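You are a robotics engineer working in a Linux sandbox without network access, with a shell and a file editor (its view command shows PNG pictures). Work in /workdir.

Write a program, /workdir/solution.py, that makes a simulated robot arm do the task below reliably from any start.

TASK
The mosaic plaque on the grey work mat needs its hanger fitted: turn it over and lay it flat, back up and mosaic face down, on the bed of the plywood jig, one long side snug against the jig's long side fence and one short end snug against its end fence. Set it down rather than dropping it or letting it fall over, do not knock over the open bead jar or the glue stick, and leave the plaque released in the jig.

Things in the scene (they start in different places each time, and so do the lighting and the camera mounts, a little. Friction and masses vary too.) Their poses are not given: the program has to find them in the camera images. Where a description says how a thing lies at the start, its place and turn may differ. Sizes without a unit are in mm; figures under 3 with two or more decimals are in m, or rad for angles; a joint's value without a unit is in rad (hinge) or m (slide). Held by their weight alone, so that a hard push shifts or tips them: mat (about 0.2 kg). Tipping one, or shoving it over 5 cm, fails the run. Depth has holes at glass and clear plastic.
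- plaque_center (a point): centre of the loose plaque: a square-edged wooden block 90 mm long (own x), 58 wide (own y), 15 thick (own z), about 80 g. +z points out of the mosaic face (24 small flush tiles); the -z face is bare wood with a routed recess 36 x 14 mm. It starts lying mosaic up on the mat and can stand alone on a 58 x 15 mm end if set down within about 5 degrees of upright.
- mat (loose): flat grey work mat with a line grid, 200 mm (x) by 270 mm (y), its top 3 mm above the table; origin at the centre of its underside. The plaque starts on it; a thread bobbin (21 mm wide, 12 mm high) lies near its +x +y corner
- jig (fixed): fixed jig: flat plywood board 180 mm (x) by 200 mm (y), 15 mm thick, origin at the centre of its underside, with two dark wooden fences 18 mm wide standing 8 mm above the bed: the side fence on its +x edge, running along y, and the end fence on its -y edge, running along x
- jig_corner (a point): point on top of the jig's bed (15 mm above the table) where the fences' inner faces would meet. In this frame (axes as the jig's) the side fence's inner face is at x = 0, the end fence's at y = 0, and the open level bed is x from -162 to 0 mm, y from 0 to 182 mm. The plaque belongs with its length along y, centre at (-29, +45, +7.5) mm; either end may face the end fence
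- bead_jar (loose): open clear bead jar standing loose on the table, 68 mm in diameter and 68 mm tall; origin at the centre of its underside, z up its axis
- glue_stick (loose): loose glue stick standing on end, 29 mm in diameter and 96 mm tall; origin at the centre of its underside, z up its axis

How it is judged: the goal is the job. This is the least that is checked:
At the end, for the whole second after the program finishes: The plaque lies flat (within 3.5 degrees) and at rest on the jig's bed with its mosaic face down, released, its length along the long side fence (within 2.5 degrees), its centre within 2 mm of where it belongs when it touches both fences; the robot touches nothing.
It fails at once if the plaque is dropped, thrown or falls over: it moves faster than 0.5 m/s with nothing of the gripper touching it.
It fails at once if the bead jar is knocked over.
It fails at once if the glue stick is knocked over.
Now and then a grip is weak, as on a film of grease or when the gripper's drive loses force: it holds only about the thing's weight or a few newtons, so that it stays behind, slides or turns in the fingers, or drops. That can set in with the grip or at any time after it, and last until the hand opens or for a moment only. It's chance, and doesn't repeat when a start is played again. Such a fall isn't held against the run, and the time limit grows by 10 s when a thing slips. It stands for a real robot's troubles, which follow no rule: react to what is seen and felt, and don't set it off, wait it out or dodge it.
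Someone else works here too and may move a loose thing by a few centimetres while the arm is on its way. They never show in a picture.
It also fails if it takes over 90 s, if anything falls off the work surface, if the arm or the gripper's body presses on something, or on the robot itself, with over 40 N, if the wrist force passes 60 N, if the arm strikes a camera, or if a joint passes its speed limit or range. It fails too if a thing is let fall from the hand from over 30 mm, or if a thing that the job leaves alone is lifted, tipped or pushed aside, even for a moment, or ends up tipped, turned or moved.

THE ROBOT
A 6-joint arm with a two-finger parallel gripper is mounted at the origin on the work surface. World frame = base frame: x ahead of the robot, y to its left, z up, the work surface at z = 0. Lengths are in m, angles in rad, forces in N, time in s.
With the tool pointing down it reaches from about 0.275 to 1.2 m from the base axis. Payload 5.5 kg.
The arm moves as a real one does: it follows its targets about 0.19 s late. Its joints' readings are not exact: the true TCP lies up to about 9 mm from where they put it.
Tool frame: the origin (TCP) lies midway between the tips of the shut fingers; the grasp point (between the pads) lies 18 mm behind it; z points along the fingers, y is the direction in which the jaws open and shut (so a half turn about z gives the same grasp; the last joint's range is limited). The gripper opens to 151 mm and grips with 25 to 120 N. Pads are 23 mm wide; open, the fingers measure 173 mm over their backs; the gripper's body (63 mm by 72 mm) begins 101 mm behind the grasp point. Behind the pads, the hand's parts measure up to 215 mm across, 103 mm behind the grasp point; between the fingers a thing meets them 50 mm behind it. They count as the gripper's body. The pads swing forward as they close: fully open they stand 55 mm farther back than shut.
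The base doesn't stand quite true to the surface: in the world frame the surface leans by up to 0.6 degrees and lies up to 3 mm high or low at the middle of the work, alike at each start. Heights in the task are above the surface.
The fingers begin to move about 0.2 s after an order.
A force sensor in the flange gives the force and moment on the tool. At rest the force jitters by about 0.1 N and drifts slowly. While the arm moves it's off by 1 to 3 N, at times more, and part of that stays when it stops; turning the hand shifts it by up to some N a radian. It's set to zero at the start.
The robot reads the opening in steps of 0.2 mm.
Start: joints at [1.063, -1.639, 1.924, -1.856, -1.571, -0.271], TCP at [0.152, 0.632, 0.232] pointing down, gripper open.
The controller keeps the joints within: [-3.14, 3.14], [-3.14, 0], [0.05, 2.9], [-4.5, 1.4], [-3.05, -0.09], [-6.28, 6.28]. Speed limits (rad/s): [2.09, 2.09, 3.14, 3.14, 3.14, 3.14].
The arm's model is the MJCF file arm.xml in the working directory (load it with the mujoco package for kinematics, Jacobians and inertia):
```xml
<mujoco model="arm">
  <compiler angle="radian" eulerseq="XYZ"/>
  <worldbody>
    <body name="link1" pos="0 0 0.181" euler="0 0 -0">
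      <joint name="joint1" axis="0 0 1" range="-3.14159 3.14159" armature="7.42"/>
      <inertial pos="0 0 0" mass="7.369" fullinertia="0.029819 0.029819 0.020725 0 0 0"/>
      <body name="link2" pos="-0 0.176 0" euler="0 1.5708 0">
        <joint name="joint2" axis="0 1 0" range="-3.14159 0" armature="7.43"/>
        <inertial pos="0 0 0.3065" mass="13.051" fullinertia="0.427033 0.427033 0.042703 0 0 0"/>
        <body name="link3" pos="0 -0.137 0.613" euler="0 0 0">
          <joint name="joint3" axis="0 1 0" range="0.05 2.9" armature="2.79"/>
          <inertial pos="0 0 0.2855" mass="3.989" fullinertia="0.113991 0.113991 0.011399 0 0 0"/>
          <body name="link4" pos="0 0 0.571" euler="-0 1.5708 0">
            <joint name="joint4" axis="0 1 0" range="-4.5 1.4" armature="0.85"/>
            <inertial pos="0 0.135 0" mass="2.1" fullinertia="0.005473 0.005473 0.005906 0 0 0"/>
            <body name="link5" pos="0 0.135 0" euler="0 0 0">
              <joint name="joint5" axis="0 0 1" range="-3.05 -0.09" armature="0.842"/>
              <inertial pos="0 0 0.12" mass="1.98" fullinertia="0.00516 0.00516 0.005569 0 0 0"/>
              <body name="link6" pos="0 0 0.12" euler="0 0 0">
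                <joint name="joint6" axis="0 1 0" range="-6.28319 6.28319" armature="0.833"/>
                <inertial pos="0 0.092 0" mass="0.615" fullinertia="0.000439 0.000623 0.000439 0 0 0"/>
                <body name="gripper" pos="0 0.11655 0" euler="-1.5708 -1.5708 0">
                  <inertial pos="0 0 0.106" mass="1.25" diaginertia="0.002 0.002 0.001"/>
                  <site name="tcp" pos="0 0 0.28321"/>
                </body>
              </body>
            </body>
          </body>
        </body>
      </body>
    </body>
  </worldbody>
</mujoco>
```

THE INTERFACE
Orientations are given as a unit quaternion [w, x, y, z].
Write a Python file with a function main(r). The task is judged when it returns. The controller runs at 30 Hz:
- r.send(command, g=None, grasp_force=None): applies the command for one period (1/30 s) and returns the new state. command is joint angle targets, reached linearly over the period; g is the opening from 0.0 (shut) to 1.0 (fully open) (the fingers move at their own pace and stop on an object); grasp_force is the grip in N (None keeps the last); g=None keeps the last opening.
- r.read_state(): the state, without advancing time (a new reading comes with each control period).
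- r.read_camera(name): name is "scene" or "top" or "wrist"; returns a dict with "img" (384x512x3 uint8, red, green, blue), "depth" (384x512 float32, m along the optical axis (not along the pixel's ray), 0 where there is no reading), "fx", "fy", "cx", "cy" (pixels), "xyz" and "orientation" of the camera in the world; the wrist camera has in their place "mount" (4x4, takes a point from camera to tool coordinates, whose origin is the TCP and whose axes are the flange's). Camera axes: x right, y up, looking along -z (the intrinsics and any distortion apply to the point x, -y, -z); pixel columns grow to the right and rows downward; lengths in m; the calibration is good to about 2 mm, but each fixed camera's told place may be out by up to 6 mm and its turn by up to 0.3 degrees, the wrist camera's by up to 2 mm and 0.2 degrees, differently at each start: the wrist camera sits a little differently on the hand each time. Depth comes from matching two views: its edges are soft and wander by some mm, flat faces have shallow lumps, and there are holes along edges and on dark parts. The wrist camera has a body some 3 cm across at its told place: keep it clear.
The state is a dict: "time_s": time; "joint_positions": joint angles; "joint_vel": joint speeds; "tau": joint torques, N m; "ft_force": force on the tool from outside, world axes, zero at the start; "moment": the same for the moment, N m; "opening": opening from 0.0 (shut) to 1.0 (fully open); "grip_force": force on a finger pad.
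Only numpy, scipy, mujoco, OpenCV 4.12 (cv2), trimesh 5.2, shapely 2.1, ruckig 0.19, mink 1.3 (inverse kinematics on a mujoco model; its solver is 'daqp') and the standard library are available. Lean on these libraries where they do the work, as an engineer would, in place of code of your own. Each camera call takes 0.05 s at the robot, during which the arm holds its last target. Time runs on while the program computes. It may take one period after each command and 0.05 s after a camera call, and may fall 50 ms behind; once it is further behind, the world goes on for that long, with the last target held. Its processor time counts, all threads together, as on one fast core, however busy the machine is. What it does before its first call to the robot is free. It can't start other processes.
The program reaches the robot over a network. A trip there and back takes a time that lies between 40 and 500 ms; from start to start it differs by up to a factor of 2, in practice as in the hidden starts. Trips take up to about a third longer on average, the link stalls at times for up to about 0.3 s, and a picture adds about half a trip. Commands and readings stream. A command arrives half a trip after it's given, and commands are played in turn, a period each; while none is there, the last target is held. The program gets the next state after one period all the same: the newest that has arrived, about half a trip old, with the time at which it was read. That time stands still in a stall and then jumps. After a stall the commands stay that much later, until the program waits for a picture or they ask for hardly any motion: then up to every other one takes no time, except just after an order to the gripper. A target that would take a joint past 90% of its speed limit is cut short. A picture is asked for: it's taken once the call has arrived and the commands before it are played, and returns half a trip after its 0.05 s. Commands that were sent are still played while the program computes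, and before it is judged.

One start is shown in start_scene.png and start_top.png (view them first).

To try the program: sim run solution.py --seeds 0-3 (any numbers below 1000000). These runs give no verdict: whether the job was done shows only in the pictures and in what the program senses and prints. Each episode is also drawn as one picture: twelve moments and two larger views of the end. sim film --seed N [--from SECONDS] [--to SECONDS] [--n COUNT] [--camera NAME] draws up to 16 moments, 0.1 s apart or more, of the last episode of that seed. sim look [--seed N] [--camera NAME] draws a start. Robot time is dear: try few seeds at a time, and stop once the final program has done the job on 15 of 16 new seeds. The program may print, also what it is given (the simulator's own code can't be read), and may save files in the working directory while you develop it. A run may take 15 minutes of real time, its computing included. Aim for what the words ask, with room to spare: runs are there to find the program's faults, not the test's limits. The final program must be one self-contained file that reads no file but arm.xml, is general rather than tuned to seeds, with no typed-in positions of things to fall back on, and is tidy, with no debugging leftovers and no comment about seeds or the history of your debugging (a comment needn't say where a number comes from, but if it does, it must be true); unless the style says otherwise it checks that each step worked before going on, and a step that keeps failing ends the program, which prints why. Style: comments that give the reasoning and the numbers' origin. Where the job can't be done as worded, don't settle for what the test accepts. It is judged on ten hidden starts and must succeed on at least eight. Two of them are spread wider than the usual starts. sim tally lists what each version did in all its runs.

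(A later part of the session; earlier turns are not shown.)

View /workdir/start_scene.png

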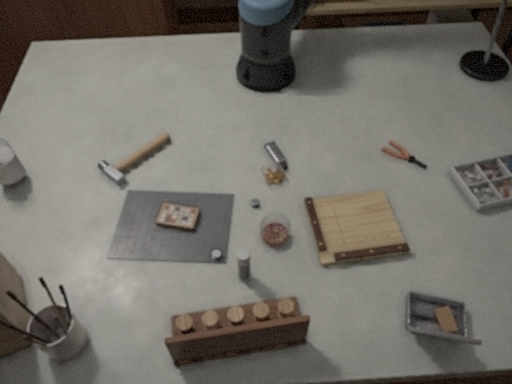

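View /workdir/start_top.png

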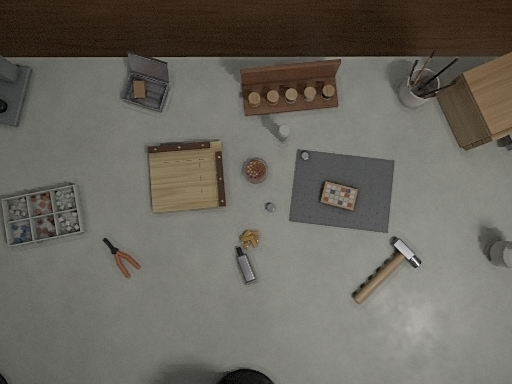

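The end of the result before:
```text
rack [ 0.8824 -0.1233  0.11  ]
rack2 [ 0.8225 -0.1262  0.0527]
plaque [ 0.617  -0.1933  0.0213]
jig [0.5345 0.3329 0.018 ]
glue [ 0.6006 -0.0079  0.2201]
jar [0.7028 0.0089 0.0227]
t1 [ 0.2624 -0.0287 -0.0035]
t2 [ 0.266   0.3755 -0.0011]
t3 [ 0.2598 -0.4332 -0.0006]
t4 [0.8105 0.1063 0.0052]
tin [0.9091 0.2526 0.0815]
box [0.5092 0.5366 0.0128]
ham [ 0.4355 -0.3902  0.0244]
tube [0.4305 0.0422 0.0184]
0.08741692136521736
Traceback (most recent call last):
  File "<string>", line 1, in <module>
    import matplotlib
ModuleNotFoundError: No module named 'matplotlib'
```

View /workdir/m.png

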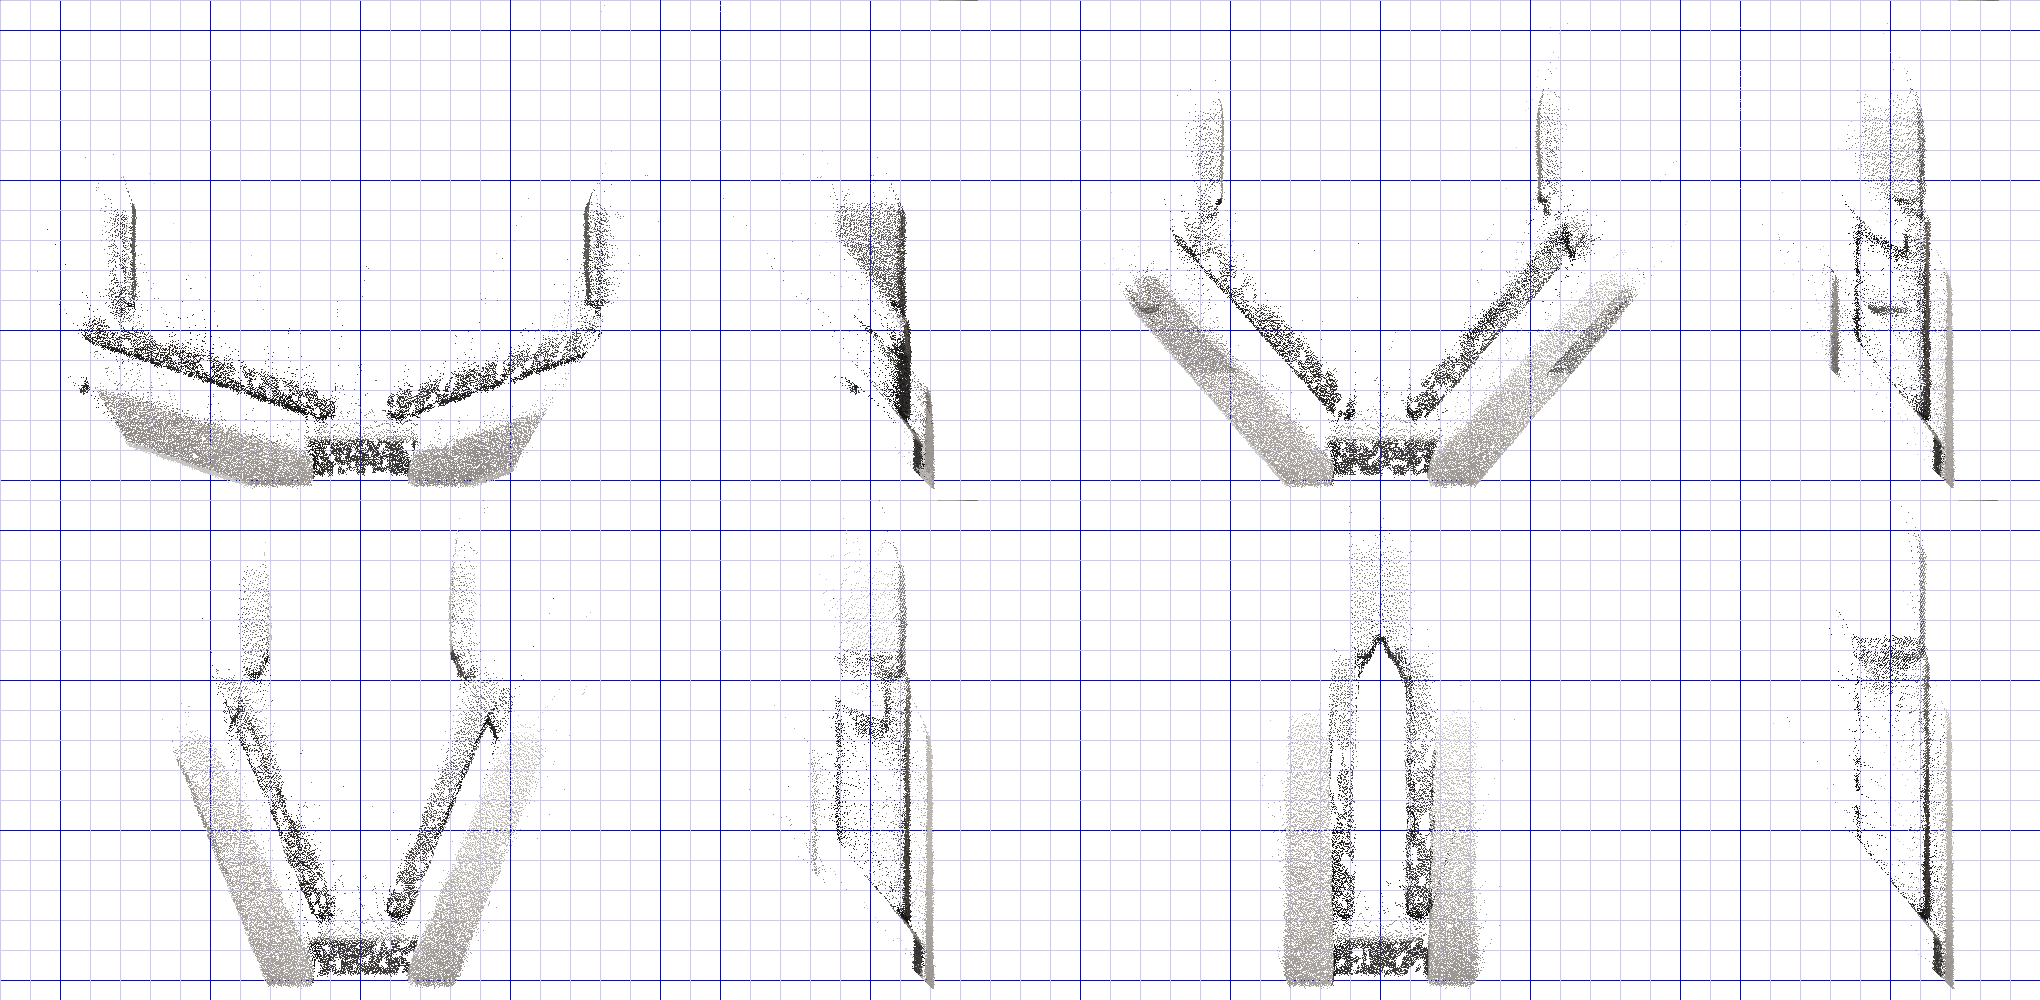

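```bash
cd /workdir; cat > dev/p2.py <<'E'
import numpy as np, pickle, mujoco
from scipy.spatial.transform import Rotation as Ro
m=mujoco.MjModel.from_xml_path('arm.xml'); d=mujoco.MjData(m)
def fk(q):
    d.qpos[:]=q; mujoco.mj_kinematics(m,d); mujoco.mj_comPos(m,d); return d.site_xpos[0].copy(), d.site_xmat[0].reshape(3,3).copy()
def ik(p,R,q):
    q=q.copy();J=np.zeros((6,6))
    for i in range(20):
        a,B=fk(q); e=np.r_[p-a,Ro.from_matrix(R@B.T).as_rotvec()]
        if abs(e).max()<1e-7:break
        mujoco.mj_jacSite(m,d,J[:3],J[3:],0); q+=np.linalg.solve(J,e)
    return q
def tool(az,tilt):
    x=np.array([np.cos(az),np.sin(az),0]);z=np.array([0,0,-1.]);y=np.cross(z,x)
    return Ro.from_rotvec(y*tilt).as_matrix()@np.c_[x,y,z]
def main(r):
    s=r.read_state(); S={'q':np.array(s['joint_positions'])}; print(fk(S['q']))
    log=[];pics=[]
    def send(q,**k):
        S['q']=q; s=r.send(q,**k); log.append((q,s)); return s
    def move(p,R,T,**k):
        a,A=fk(S['q']); w=Ro.from_matrix(R@A.T).as_rotvec(); n=int(T*30)
        for i in range(1,n+1):
            t=i/n;t=t**3*(10-15*t+6*t*t)
            send(ik(a+(np.array(p)-a)*t,Ro.from_rotvec(w*t).as_matrix()@A,S['q']),**k)
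    def wait(T,**k):
        for i in range(int(T*30)): s=send(S['q'],**k)
        return s
    def pic(n='wrist'):
        wait(.5);c=r.read_camera(n);c['s']=r.read_state();c['q']=S['q'];pics.append(c)
    def touch(v,th,mx):
        s=wait(.7);f0=s['ft_force'];a,A=fk(S['q']);v=np.array(v);i0=len(log)
        for i in range(int(mx/np.linalg.norm(v)*30)):
            s=send(ik(a+v*i/30,A,S['q']))
            if np.linalg.norm(s['ft_force']-f0)>th:break
        wait(1.0);print('touch',i0,len(log),fk(S['q'])[0],log[-1][1]['ft_force']-f0)
        move(fk(S['q'])[0]-v/np.linalg.norm(v)*.008,A,.6)
    move([.53,.3,.15],tool(0,0),2.5,g=.6);pic()
    move([.55,.29,.06],tool(0,0),1.2);pic()
    move([.53,.33,.035],tool(0,0),1,g=0,grasp_force=25);pic()
    touch([0,0,-.004],3,.035)
    p=fk(S['q'])[0]
    move(p+[0,-.05,-.003],tool(0,0),1);
    touch([0,-.005,0],3,.06)
    move(fk(S['q'])[0]+[.04,.02,0],tool(0,0),1);
    touch([.005,0,0],3,.06)
    move(fk(S['q'])[0]+[0,0,.17],tool(0,0),1.2,g=.6)
    move([.617,-.193,.18],tool(0,0),2);pic()
    move([.617,-.193,.06],tool(0,0),1);pic()
    move([.617,-.193,.10],tool(np.pi/2,0),2);pic()
    move([.617,-.193-.05,.08],tool(np.pi/2,np.pi/4),2);pic();print(fk(S['q']))
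    move([.617,-.193,.12],tool(np.pi/2,-np.pi/4),3);pic();print(fk(S['q']))
    pickle.dump((log,pics),open('dev/p2.pkl','wb'))
E
python -c "
import sys;sys.path.insert(0,'dev');from p2 import *
print(fk(np.array([1.063, -1.639, 1.924, -1.856, -1.571, -0.271])));print(tool(np.pi/2,np.pi/4))"
```

```text
(array([0.15255359, 0.6318147 , 0.23229561]), array([[ 2.34585993e-01,  9.72095332e-01,  2.77008507e-04],
       [ 9.72095363e-01, -2.34586020e-01,  7.16555640e-05],
       [ 1.34638363e-04,  2.52469293e-04, -9.99999959e-01]]))
[[ 4.32978028e-17  1.00000000e+00  4.32978028e-17]
 [ 7.07106781e-01 -6.12323400e-17  7.07106781e-01]
 [ 7.07106781e-01 -3.65091524e-33 -7.07106781e-01]]
```

```bash
cd /workdir; sim run dev/p2.py --seeds 0; cat > dev/a2.py <<'E'
import sys;sys.path.insert(0,'dev');from p2 import *
import cv2
log,pics=pickle.load(open('dev/p2.pkl','rb'))
def dv(c):
    d=c['depth'];v,u=np.mgrid[:384,:512];p,R=fk(c['s']['joint_positions'])
    P=(np.stack([(u-c['cx'])/c['fx']*d,-(v-c['cy'])/c['fy']*d,-d],-1)@c['mount'][:3,:3].T+c['mount'][:3,3])@R.T+p
    v=cv2.applyColorMap(np.clip((P[...,2]+.01)/.045*255,0,255).astype('u1'),cv2.COLORMAP_TURBO); v[d==0]=0; return v
rows=[]
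for g in (pics[:4],pics[4:]): rows+=[np.hstack([c['img'][...,::-1] for c in g]),np.hstack([dv(c) for c in g])]
cv2.imwrite('m.png',np.vstack(rows))
E
python dev/a2.py
```

View /workdir/m.png

```text
seed 0: ran (50.4 s)
  peaks (forces smoothed over 0.04 s; joint_speed as a share of its limit): {'wrist_N': 40.15, 'joint_speed': 0.46}
  printed:
    (array([0.15249509, 0.63186569, 0.23200358]), array([[ 2.34575649e-01,  9.72097868e-01, -1.05256867e-06],
           [ 9.72097868e-01, -2.34575649e-01, -1.58902719e-05],
           [-1.56938065e-05,  2.70427109e-06, -1.00000000e+00]]))
    touch 207 358 [0.52999998 0.32999999 0.01900001] [-19.23071357  -5.82302211  34.88056529]
    touch 427 681 [0.52999996 0.24283334 0.024     ] [ 1.2956357  12.77483252 -2.74638418]
    touch 750 1010 [0.60816662 0.27083333 0.02399999] [-19.74331513  -0.35079497  17.08903493]
    (array([ 0.617, -0.243,  0.08 ]), array([[ 7.00502711e-11,  1.00000000e+00,  5.64764846e-10],
           [ 7.07106781e-01, -4.48882070e-10,  7.07106781e-01],
           [ 7.07106781e-01,  3.49816065e-10, -7.07106781e-01]]))
    (array([ 0.617, -0.193,  0.12 ]), array([[ 4.28853342e-11,  1.00000000e+00,  2.40227727e-10],
           [ 7.07106781e-01,  1.39542128e-10, -7.07106781e-01],
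           [-7.07106781e-01,  2.00191141e-10, -7.07106781e-01]]))
seed 0 drawn, picture: /workdir/pics/film_2_0.png
1 run
```

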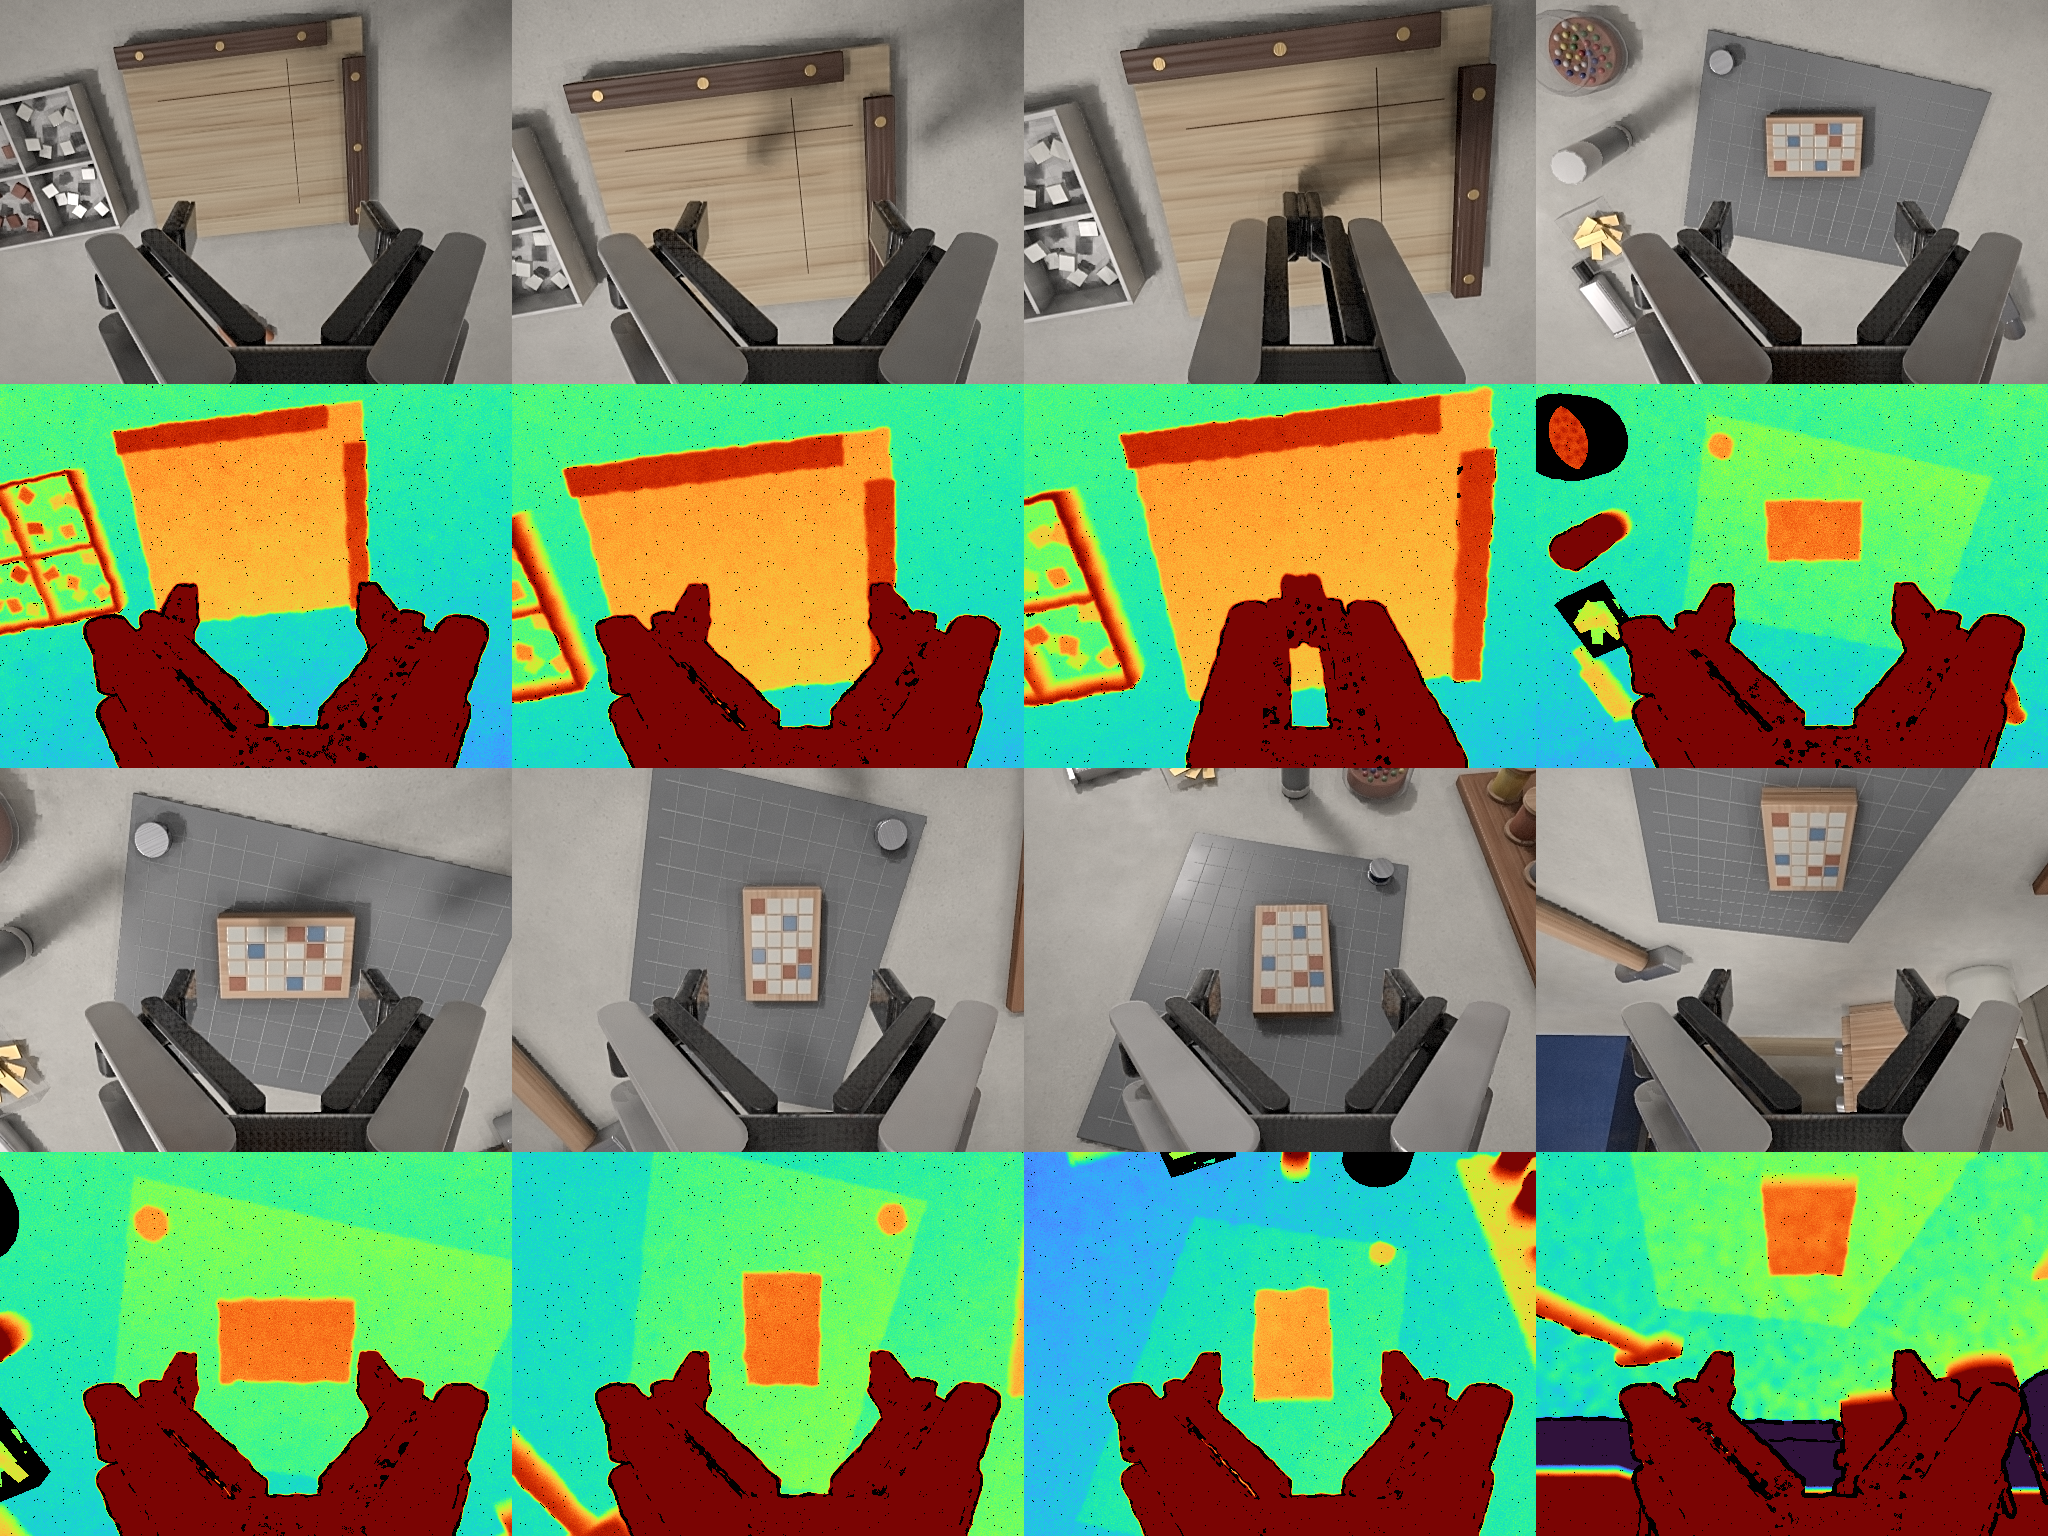

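```bash
cd /workdir; cat > dev/a3.py <<'E'
import sys;sys.path.insert(0,'dev');from p2 import *
np.set_printoptions(precision=2,suppress=True,linewidth=200)
log,pics=pickle.load(open('dev/p2.pkl','rb'))
for a,b in((207,358),(427,681),(750,1010)):
    for i in list(range(a-4,a+20,4))+list(range(b-46,b-14,2))+[b-1]:
        q,s=log[i];print(i,'%.2f'%s['time_s'],fk(q)[0]*1000,fk(s['joint_positions'])[0]*1000,s['ft_force'],s['moment'],'%.3f'%s['opening'],s['grip_force'])
    print()
for c in pics:
    d_=c['depth'];v,u=np.mgrid[:384,:512];p,R=fk(c['s']['joint_positions'])
    P=(np.stack([(u-c['cx'])/c['fx']*d_,-(v-c['cy'])/c['fy']*d_,-d_],-1)@c['mount'][:3,:3].T+c['mount'][:3,3])@R.T+p
    P=P[d_>0];P=P[P[:,2]<.04];h,e=np.histogram(P[:,2],np.arange(-.01,.04,.001));z=e[h.argmax()]
    k=abs(P[:,2]-z)<.0025
    for i in range(8):
        A=np.c_[P[:,:2]-p[:2],np.ones(len(P))];w=np.linalg.lstsq(A[k],P[k,2],rcond=None)[0];k=abs(A@w-P[:,2])<.0012
    print(p*1000,(p-fk(c['q'])[0])*1000,np.degrees(w[:2]),w[2]*1000,k.sum())
E
python dev/a3.py
```

```text
203 7.17 [530. 330.  35.] [530. 330.  35.] [ 3.98 -4.28 -0.51] [-0.17 -0.15 -0.04] 0.000 0.0
207 7.32 [530. 330.  35.] [530.   329.99  34.99] [ 4.06 -4.48 -0.37] [-0.17 -0.16 -0.05] -0.000 0.0
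211 7.45 [530.   330.    34.47] [530. 330.  35.] [ 4.22 -4.53 -0.24] [-0.18 -0.15 -0.05] 0.000 0.0
215 7.58 [530.   330.    33.93] [530.01 330.    34.79] [ 4.52 -4.25 -0.35] [-0.16 -0.16 -0.05] 0.000 0.0
219 7.72 [530.  330.   33.4] [529.99 330.    34.35] [ 4.57 -3.95 -0.5 ] [-0.15 -0.17 -0.05] 0.000 0.0
223 7.85 [530.   330.    32.87] [529.99 330.    33.84] [ 4.52 -4.13 -0.25] [-0.16 -0.17 -0.05] -0.000 0.0
312 10.82 [530. 330.  21.] [530.   330.01  22.19] [ 3.6  -4.59  0.48] [-0.17 -0.14 -0.03] 0.000 0.0
314 10.88 [530.   330.    20.73] [530.   330.    21.92] [ 3.59 -4.21  0.88] [-0.15 -0.15 -0.04] 0.000 0.0
316 10.95 [530.   330.    20.47] [530.   330.    21.65] [ 3.88 -4.28  0.11] [-0.16 -0.14 -0.04] 0.000 0.0
318 11.01 [530.  330.   20.2] [530.   330.    21.43] [ 3.87 -4.27 -0.07] [-0.16 -0.14 -0.05] 0.000 0.0
320 11.08 [530.   330.    19.93] [530.   330.    21.12] [ 3.69 -4.59 -0.41] [-0.17 -0.13 -0.05] 0.000 0.0
322 11.15 [530.   330.    19.67] [529.99 330.    20.85] [ 3.37 -4.43 -0.43] [-0.18 -0.13 -0.04] 0.000 0.0
324 11.22 [530.  330.   19.4] [529.99 330.    20.59] [ 3.09 -4.26 -0.9 ] [-0.17 -0.13 -0.05] 0.000 0.0
326 11.28 [530.   330.    19.13] [530.01 330.    20.33] [ 2.67 -4.71  1.4 ] [-0.17  0.05 -0.04] 0.000 1.0778110511406425
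328 11.35 [530. 330.  19.] [530.05 330.04  20.2 ] [-2.2  -5.8  10.32] [-0.7   1.92 -0.04] 0.000 5.420066245997077
330 11.42 [530. 330.  19.] [530.09 330.07  20.14] [-6.07 -7.35 17.71] [-1.2   3.46 -0.05] 0.000 9.146265149356623
332 11.48 [530. 330.  19.] [530.11 330.1   20.09] [-9.92 -8.24 24.96] [-1.71  5.   -0.05] 0.000 12.890119892763323
334 11.55 [530. 330.  19.] [530.13 330.12  20.05] [-12.37  -8.96  30.23] [-2.08  6.07 -0.06] 0.000 15.364795904231414
336 11.62 [530. 330.  19.] [530.14 330.13  20.03] [-13.98  -9.62  32.45] [-2.27  6.6  -0.06] 0.000 16.560937234137327
338 11.68 [530. 330.  19.] [530.13 330.12  20.01] [-14.46  -9.77  33.94] [-2.38  6.87 -0.05] 0.000 17.136966256018695
340 11.75 [530. 330.  19.] [530.15 330.14  20.01] [-14.75 -10.17  34.33] [-2.44  6.98 -0.06] 0.000 17.41494840887526
342 11.82 [530. 330.  19.] [530.14 330.14  20.01] [-14.81 -10.17  34.36] [-2.45  7.06 -0.06] 0.000 17.54759978121683
357 12.32 [530. 330.  19.] [530.16 330.14  20.02] [-15.01 -10.12  34.64] [-2.47  7.11 -0.06] 0.000 17.68590765726458

423 14.52 [530. 280.  24.] [530.   280.02  24.  ] [ 3.4  -4.17 -0.16] [-0.17 -0.15 -0.05] 0.000 0.0
427 14.65 [530. 280.  24.] [530.   280.01  24.  ] [ 3.47 -4.29 -0.2 ] [-0.17 -0.13 -0.04] 0.000 0.0
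431 14.78 [530.   279.33  24.  ] [530.01 280.    24.01] [ 3.43 -4.18 -0.1 ] [-0.17 -0.12 -0.04] -0.000 0.0
435 14.92 [530.   278.67  24.  ] [530.   279.78  24.  ] [ 3.76 -4.57 -0.34] [-0.17 -0.14 -0.04] 0.000 0.0
439 15.05 [530. 278.  24.] [530.   279.28  24.  ] [ 3.5  -4.47  0.19] [-0.17 -0.14 -0.04] 0.000 0.0
443 15.18 [530.   277.33  24.  ] [530.   278.64  24.  ] [ 3.21 -4.12  0.02] [-0.17 -0.13 -0.05] 0.000 0.0
635 21.58 [530.   245.33  24.  ] [529.99 246.94  23.99] [ 3.7  -3.57 -0.62] [-0.16 -0.15 -0.04] 0.000 0.0
637 21.65 [530. 245.  24.] [530.01 246.61  24.01] [ 3.88 -3.34 -0.62] [-0.16 -0.13 -0.04] 0.000 0.0
639 21.72 [530.   244.67  24.  ] [530.   246.26  24.  ] [ 3.99 -3.8  -0.58] [-0.15 -0.14 -0.04] 0.000 0.0
641 21.78 [530.   244.33  24.  ] [530.   245.94  24.  ] [ 4.27 -3.3  -0.43] [-0.15 -0.15 -0.05] 0.000 0.0
643 21.85 [530. 244.  24.] [529.99 245.61  23.99] [ 4.39 -3.62  0.06] [-0.14 -0.15 -0.04] 0.000 0.0
645 21.92 [530.   243.67  24.  ] [530.01 245.27  24.  ] [ 3.81 -3.79  0.36] [-0.15 -0.14 -0.04] 0.000 0.0
647 21.98 [530.   243.33  24.  ] [530.   244.96  24.  ] [ 3.53 -2.9  -0.1 ] [ 0.19 -0.15 -0.04] -0.000 0.43170256009034347
649 22.05 [530. 243.  24.] [530.   244.73  24.  ] [ 3.59 -1.45 -0.17] [ 0.76 -0.16 -0.03] -0.000 1.1289787376881577
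651 22.12 [530.   242.83  24.  ] [530.   244.53  24.01] [ 4.06 -0.13 -0.74] [ 1.37 -0.22 -0.02] -0.000 1.890831621713005
653 22.18 [530.   242.83  24.  ] [530.   244.35  24.03] [ 4.1   2.   -1.39] [ 2.17 -0.28 -0.01] -0.000 2.8821941697970033
655 22.25 [530.   242.83  24.  ] [530.   244.18  24.04] [ 3.9   3.98 -1.77] [ 2.99 -0.33  0.01] -0.000 3.8888572831638157
657 22.32 [530.   242.83  24.  ] [529.99 244.04  24.05] [ 4.42  6.17 -1.94] [ 3.73 -0.41  0.01] -0.000 4.798690394964069
659 22.38 [530.   242.83  24.  ] [529.98 243.96  24.05] [ 4.6   7.17 -2.37] [ 4.18 -0.47  0.02] 0.000 5.345193722750992
661 22.45 [530.   242.83  24.  ] [529.98 243.91  24.05] [ 4.68  7.86 -2.42] [ 4.42 -0.49  0.02] 0.000 5.641416690777987
663 22.52 [530.   242.83  24.  ] [529.98 243.9   24.06] [ 4.66  8.4  -2.48] [ 4.54 -0.51  0.02] 0.000 5.79206487396732
665 22.58 [530.   242.83  24.  ] [529.97 243.89  24.05] [ 4.84  8.34 -2.72] [ 4.61 -0.52  0.03] 0.000 5.868874853476882
680 23.08 [530.   242.83  24.  ] [529.98 243.87  24.06] [ 4.78  8.48 -2.83] [ 4.66 -0.53  0.03] 0.000 5.942267621867359

746 25.28 [570.   270.83  24.  ] [569.85 270.76  23.98] [ 3.41 -4.75 -0.4 ] [-0.18 -0.12 -0.04] 0.000 0.0
750 25.42 [570.   270.83  24.  ] [569.97 270.81  24.  ] [ 3.62 -4.34 -0.49] [-0.18 -0.14 -0.05] 0.000 0.0
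754 25.55 [570.67 270.83  24.  ] [569.99 270.83  23.99] [ 3.37 -4.72 -0.45] [-0.19 -0.12 -0.04] -0.000 0.0
758 25.68 [571.33 270.83  24.  ] [570.28 270.8   24.  ] [ 3.23 -4.4  -0.34] [-0.17 -0.12 -0.04] 0.000 0.0
762 25.82 [572.   270.83  24.  ] [570.82 270.81  24.  ] [ 3.15 -4.51  0.07] [-0.17 -0.13 -0.03] -0.000 0.0
766 25.95 [572.67 270.83  24.  ] [571.43 270.83  23.99] [ 3.6  -4.52  0.4 ] [-0.18 -0.14 -0.04] 0.000 0.0
964 32.55 [605.67 270.83  24.  ] [603.26 270.83  24.  ] [ 3.4  -4.52 -0.39] [-0.17 -0.13 -0.04] 0.000 0.0
966 32.62 [606.   270.83  24.  ] [603.6  270.84  24.01] [ 3.38 -5.06 -0.13] [-0.19 -0.13 -0.04] 0.000 0.0
968 32.67 [606.33 270.83  24.  ] [603.88 270.83  24.  ] [ 3.36 -4.96  0.01] [-0.19 -0.12 -0.05] 0.000 0.0
970 32.75 [606.67 270.83  24.  ] [604.26 270.84  24.  ] [ 3.57 -4.57  0.62] [-0.18 -0.13 -0.04] 0.000 0.0
972 32.82 [607.   270.83  24.  ] [604.6  270.84  24.  ] [ 3.09 -4.65  0.52] [-0.18 -0.12 -0.05] 0.000 0.0
974 32.88 [607.33 270.83  24.  ] [604.93 270.84  23.99] [ 3.03 -4.6   0.26] [-0.17 -0.11 -0.04] 0.000 0.0
976 32.94 [607.67 270.83  24.  ] [605.22 270.84  24.  ] [ 2.56 -4.56  0.14] [-0.17 -0.1  -0.03] 0.000 0.0
978 33.01 [608.   270.83  24.  ] [605.52 270.84  23.98] [ 1.56 -4.46  0.71] [-0.16  0.32 -0.02] 0.000 0.5706222055960097
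980 33.08 [608.17 270.83  24.  ] [605.69 270.84  23.89] [-0.07 -4.28  2.45] [-0.13  1.13 -0.01] 0.000 1.5924761796486564
982 33.15 [608.17 270.83  24.  ] [605.84 270.86  23.83] [-2.09 -4.09  4.08] [-0.13  2.02  0.01] 0.000 2.7358941128477454
984 33.22 [608.17 270.83  24.  ] [605.97 270.89  23.77] [-4.51 -4.2   6.54] [-0.14  2.99  0.03] 0.000 4.005565261468291
986 33.28 [608.17 270.83  24.  ] [606.09 270.9   23.71] [-7.32 -4.23  8.41] [-0.16  4.03  0.04] -0.000 5.337920151650906
988 33.35 [608.17 270.83  24.  ] [606.21 270.92  23.66] [-9.36 -4.59 10.63] [-0.19  5.04  0.05] -0.000 6.651358801173046
990 33.42 [608.17 270.83  24.  ] [606.31 270.95  23.59] [-12.34  -4.64  13.02] [-0.2   6.06  0.07] -0.000 7.987649354618043
992 33.48 [608.17 270.83  24.  ] [606.37 270.96  23.55] [-14.17  -4.32  14.66] [-0.23  6.76  0.07] -0.000 8.893975275568664
994 33.55 [608.17 270.83  24.  ] [606.42 270.97  23.53] [-15.18  -4.62  15.39] [-0.26  7.15  0.08] -0.000 9.400802529416978
1009 34.05 [608.17 270.83  24.  ] [606.46 270.99  23.52] [-16.3   -4.76  16.34] [-0.3   7.52  0.09] -0.000 9.882747132796794

[530.   300.01 150.01] [0.   0.01 0.01] [0.93 0.28] 5.797184589544116 74561
[549.99 290.    60.01] [-0.01  0.    0.01] [0.93 0.27] 5.892983000633133 70139
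[530.01 329.99  35.01] [ 0.01 -0.01  0.01] [0.95 0.29] 20.710737629707843 52966
[ 616.99 -192.98  179.99] [-0.01  0.02 -0.01] [-0.09 -0.19] 8.024428745096566 51902
[ 617.   -193.01   60.02] [ 0.   -0.01  0.02] [-0.13 -0.47] 8.301623604324124 66625
[ 617. -193.  100.] [0. 0. 0.] [-0.16 -0.53] 8.787805127278682 66391
[ 617.   -242.99   80.  ] [-0.    0.01 -0.  ] [ 0.   -0.65] 5.969706385674951 53364
[ 617.   -193.    119.99] [ 0.   -0.   -0.01] [-0.01  0.13] 9.332355617201555 51372
```

```bash
cd /workdir; cat > dev/p3.py <<'E'
import numpy as np, pickle, time
def main(r):
    s=r.read_state(); out={'s':s}; t=[]
    for n in ("top","scene"):
        out[n]=r.read_camera(n); t.append(r.read_state()['time_s'])
    for i in range(24): r.send(s['joint_positions'],g=84/151)
    out['wrist']=r.read_camera('wrist'); out['s']=r.read_state()
    print(t,out['s']['opening'],out['wrist']['mount'][:3,3])
    pickle.dump(out,open('dev/snap_%d.pkl'%int(abs(out['top']['xyz'][0])*1e6),'wb'))
E
sim run dev/p3.py --seeds 1-12 | grep -A1 printed | grep -v -e printed -e '--'; ls dev
```

```text
    [0.1, 0.2167] 0.5563793103448277 [ 0.0933603  -0.00941993 -0.22376017]
    [0.0833, 0.2083] 0.5563793103448277 [ 0.09335958 -0.0094187  -0.22376151]
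    [0.1, 0.2] 0.5563793103448277 [ 0.09335973 -0.00942038 -0.22375979]
    [0.1, 0.2083] 0.5563793103448277 [ 0.09336072 -0.00941985 -0.22376019]
    [0.0917, 0.2167] 0.5563793103448277 [ 0.09335947 -0.00941943 -0.22376079]
    [0.0917, 0.2083] 0.5563793103448277 [ 0.0933601  -0.0094201  -0.22376002]
    [0.1083, 0.2333] 0.5563793103448277 [ 0.09336031 -0.0094191  -0.22376101]
    [0.1167, 0.2583] 0.5563793103448277 [ 0.09335913 -0.00941861 -0.22376167]
    [0.1, 0.2083] 0.5563793103448277 [ 0.0933615  -0.00941918 -0.22376075]
    [0.1083, 0.2417] 0.5563793103448277 [ 0.09336063 -0.00942043 -0.22375961]
    [0.1, 0.2167] 0.5563793103448277 [ 0.09335998 -0.00941795 -0.22376223]
    [0.0833, 0.2083] 0.5563793103448277 [ 0.09335938 -0.00942045 -0.22375976]
a1.py
a2.py
a3.py
p1.pkl
p1.py
p2.pkl
p2.py
p3.py
snap_454136.pkl
snap_457231.pkl
snap_458264.pkl
snap_464121.pkl
snap_467245.pkl
snap_467565.pkl
snap_468624.pkl
snap_476865.pkl
snap_481647.pkl
snap_489211.pkl
snap_493967.pkl
snap_494394.pkl
```

```bash
cd /workdir; cat > dev/a4.py <<'E'
import pickle,cv2,numpy as np,glob
from scipy.spatial.transform import Rotation as R
np.set_printoptions(precision=2,suppress=True,linewidth=200)
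ims=[];crops=[]
for f in sorted(glob.glob('dev/snap*')):
    o=pickle.load(open(f,'rb'))
    c=o['wrist'];d=c['depth'];v,u=np.mgrid[:384,:512]
    P=1000*(np.stack([(u-c['cx'])/c['fx']*d,-(v-c['cy'])/c['fy']*d,-d],-1)@c['mount'][:3,:3].T+c['mount'][:3,3])
    m=(cv2.erode(((d>0)&(d<.3)).astype('u1'),np.ones((5,5)))>0);p=P[m]
    k=(p[:,0]>16)&(p[:,2]<-85)&(p[:,2]>-125);q=p[k]
    # outer link flat: x, and line offsets
    res=[np.median(q[:,0])]
    for sg in(1,-1):
        w=q[q[:,1]*sg>0]; th=np.arcsin(42/80); n=w[:,1]*sg*np.cos(th)-w[:,2]*np.sin(th); res.append(np.mean(np.percentile(n,[5,95])))
    m=(d>0)&(d<.3);p=P[m]
    tip=[np.percentile(p[(p[:,2]>-45)&(p[:,1]*sg>0)&(p[:,0]>6),2],97) for sg in (1,-1)]
    rows=[np.where(m[:,sl].sum(1)>5)[0][0] for sl in (slice(0,280),slice(280,512))]
    print(np.array(res),np.array(tip),rows,c['fx'],c['cx'],c['cy'])
    crops.append(cv2.resize(c['img'][190:270,160:240,::-1],None,fx=4,fy=4))
    row=[]
    for n in('top','scene'):
        c=o[n];d=c['depth']
        P=np.stack([(u-c['cx'])/c['fx']*d,-(v-c['cy'])/c['fy']*d,-d],-1)@R.from_quat(c['orientation'],scalar_first=True).as_matrix().T+c['xyz']
        k=(d>0)&(abs(P[...,2])<.03);A=np.dstack([P[...,:2]-[.55,0],np.ones_like(d)])
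        for t in(.01,.006,.004,.003,.003):
            w=np.linalg.lstsq(A[k],P[k][:,2],rcond=None)[0];h=P[...,2]-A@w;k=(d>0)&(abs(h)<t)
        print('    ',n,np.degrees(w[:2]),w[2]*1000,h[k].std()*1000)
        vv=cv2.applyColorMap(np.clip((h+.005)/.04*255,0,255).astype('u1'),cv2.COLORMAP_TURBO);vv[d==0]=0;row.append(vv)
    ims.append(np.hstack(row))
cv2.imwrite('m.png',np.vstack([np.hstack(ims[0:2]),np.hstack(ims[2:4]),np.hstack(ims[4:6])]))
E
python dev/a4.py
```

View /workdir/m.png

```text
[21.17 97.32 99.4 ] [-14.9   70.94] [np.int64(122), np.int64(199)] 407.5640815223973 260.3743471902241 188.25241101679399
     top [ 0.58 -0.04] -2.1479253027809877 1.597572437952511
     scene [0.21 0.08] 0.06125760981619475 1.5282769425046105
[20.24 96.58 99.72] [-11.51  71.01] [np.int64(124), np.int64(200)] 407.5640815223973 260.3743471902241 188.25241101679399
     top [0.33 0.34] -1.000459086224195 1.604290936946833
     scene [0.45 0.19] -3.0242836167404126 1.5310156993960822
[21.24 96.59 97.86] [-11.34  70.76] [np.int64(121), np.int64(196)] 407.5640815223973 260.3743471902241 188.25241101679399
     top [0.31 0.  ] 1.7081314677245052 1.602001675282273
     scene [0.25 0.06] 4.54720766080352 1.546907457566669
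[19.5  97.63 97.81] [-13.35  71.  ] [np.int64(123), np.int64(199)] 407.5640815223973 260.3743471902241 188.25241101679399
     top [ 0.24 -0.02] 1.3487275835189516 1.6028342590310507
     scene [0.25 0.  ] 0.43950656024058105 1.5376601038391793
[22.29 97.51 97.85] [-9.21 71.07] [np.int64(120), np.int64(195)] 407.5640815223973 260.3743471902241 188.25241101679399
     top [0.39 0.04] -6.428072473143923 1.6089759469063531
     scene [ 0.23 -0.07] 3.54256307425773 1.5313541889038325
[20.76 98.36 98.36] [-12.45  71.31] [np.int64(121), np.int64(198)] 407.5640815223973 260.3743471902241 188.25241101679399
     top [0.46 0.01] 3.8108529252319183 1.6035279347825473
     scene [0.49 0.27] 0.2263970324397693 1.5377450321956176
[19.51 97.61 98.35] [-14.2   70.37] [np.int64(123), np.int64(199)] 407.5640815223973 260.3743471902241 188.25241101679399
     top [0.61 0.04] 4.94644146923176 1.603519454571291
     scene [0.42 0.32] -1.6304372668174922 1.5463952025834953
[21.92 97.82 99.53] [-13.44  71.56] [np.int64(120), np.int64(196)] 407.5640815223973 260.3743471902241 188.25241101679399
     top [0.53 0.21] -5.259629569180926 1.603061967185549
     scene [ 0.61 -0.12] -5.2174761949292074 1.5391775717278833
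[21.19 97.76 99.09] [-13.61  71.66] [np.int64(120), np.int64(198)] 407.5640815223973 260.3743471902241 188.25241101679399
     top [ 0.39 -0.18] 5.137550160806594 1.6052779994097048
     scene [ 0.48 -0.09] -2.7502257578354876 1.5395710593674738
[20.33 97.15 99.47] [-14.49  70.97] [np.int64(120), np.int64(200)] 407.5640815223973 260.3743471902241 188.25241101679399
     top [0.4  0.02] 3.818959393179118 1.598386477654359
     scene [ 0.54 -0.19] -1.7062471871510063 1.530839000060874
[19.95 95.86 99.39] [-14.59  70.51] [np.int64(123), np.int64(199)] 407.5640815223973 260.3743471902241 188.25241101679399
     top [0.36 0.23] 1.774492889721426 1.6073385695170233
     scene [0.56 0.11] 0.32232540551424965 1.5317808141795288
[21.1  98.67 98.92] [-14.62  71.64] [np.int64(121), np.int64(198)] 407.5640815223973 260.3743471902241 188.25241101679399
     top [ 0.45 -0.23] 0.9331059484660646 1.5978504317532476
     scene [0.5  0.04] 3.216977491875525 1.5440263213513157
```

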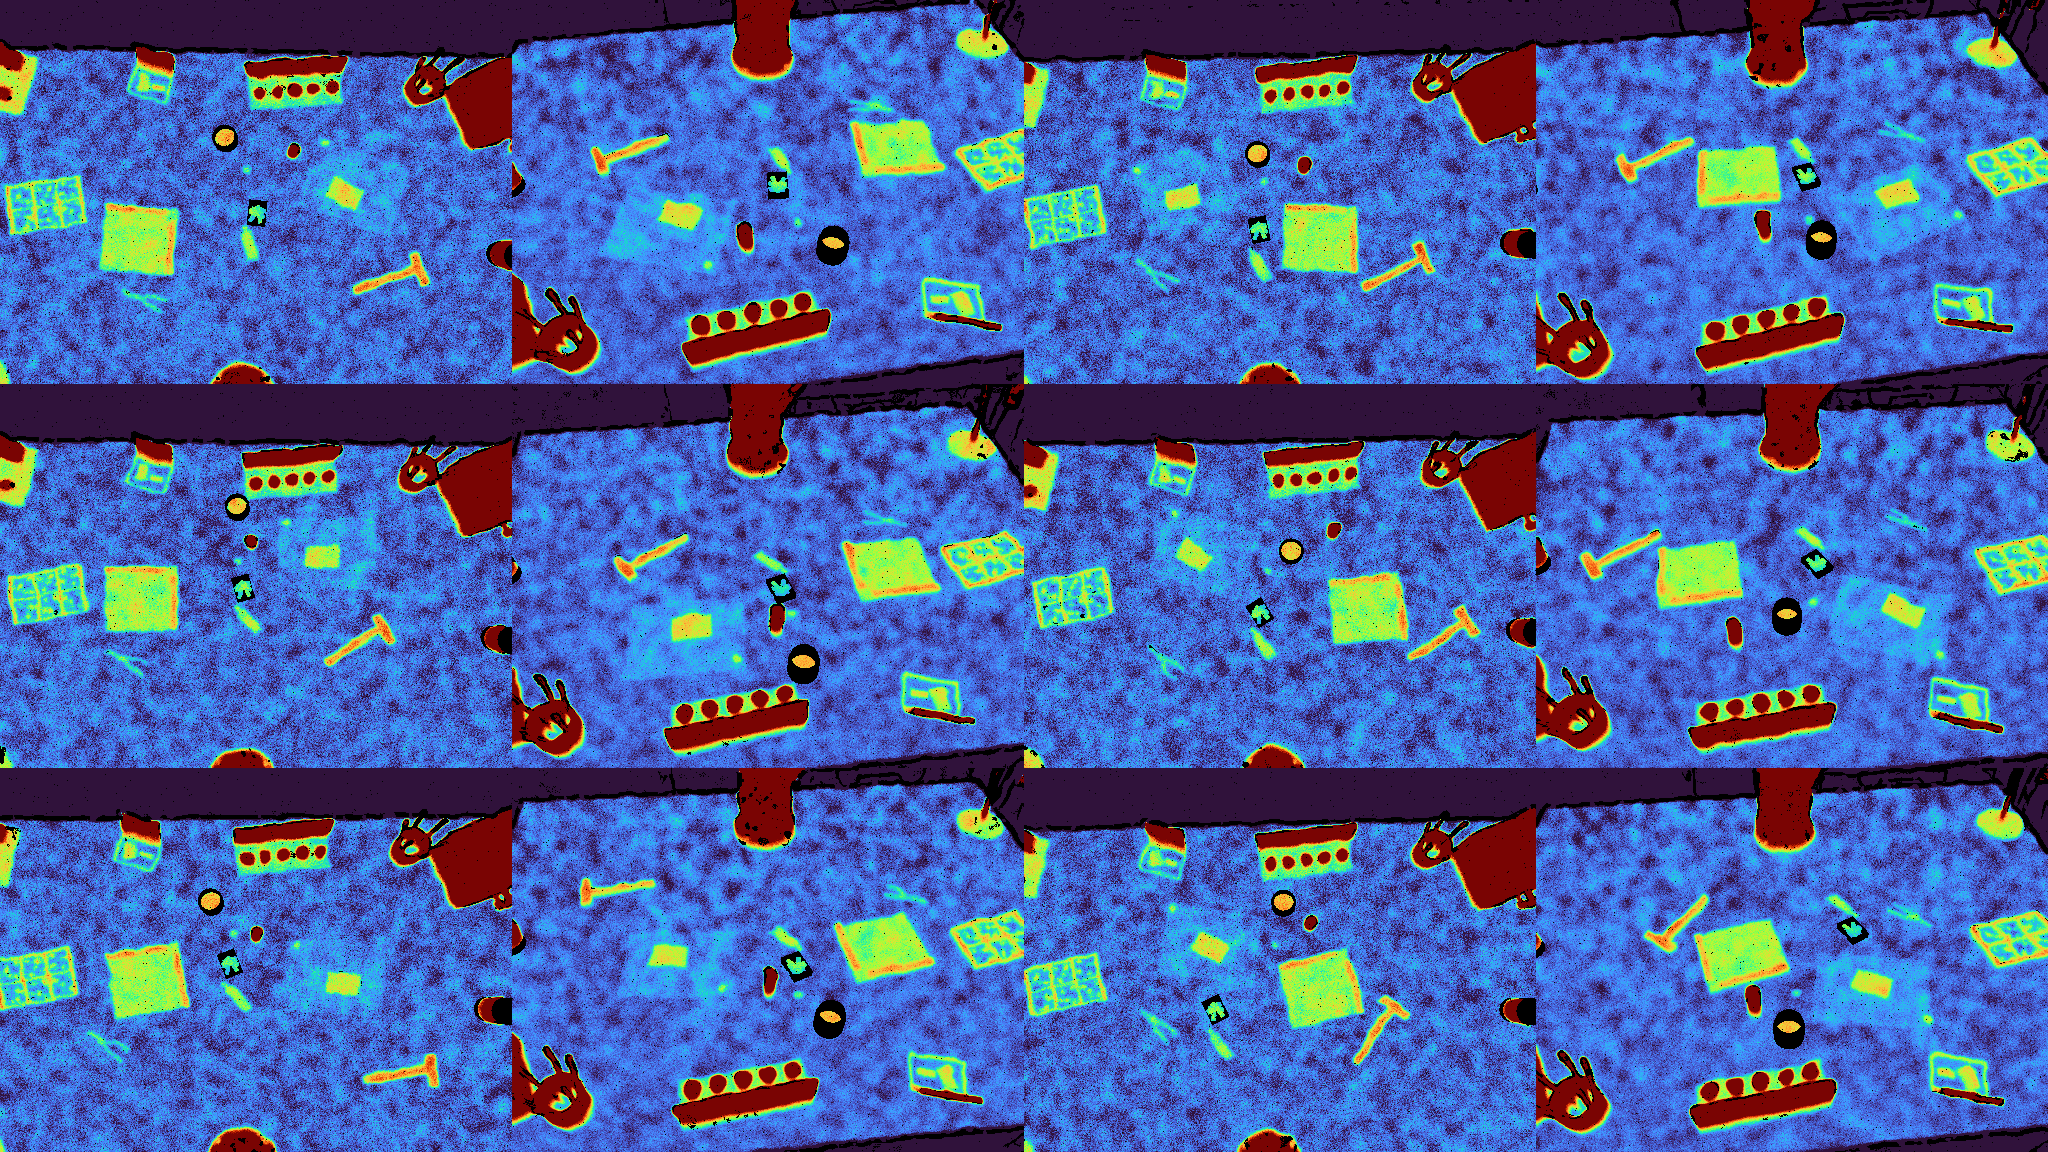

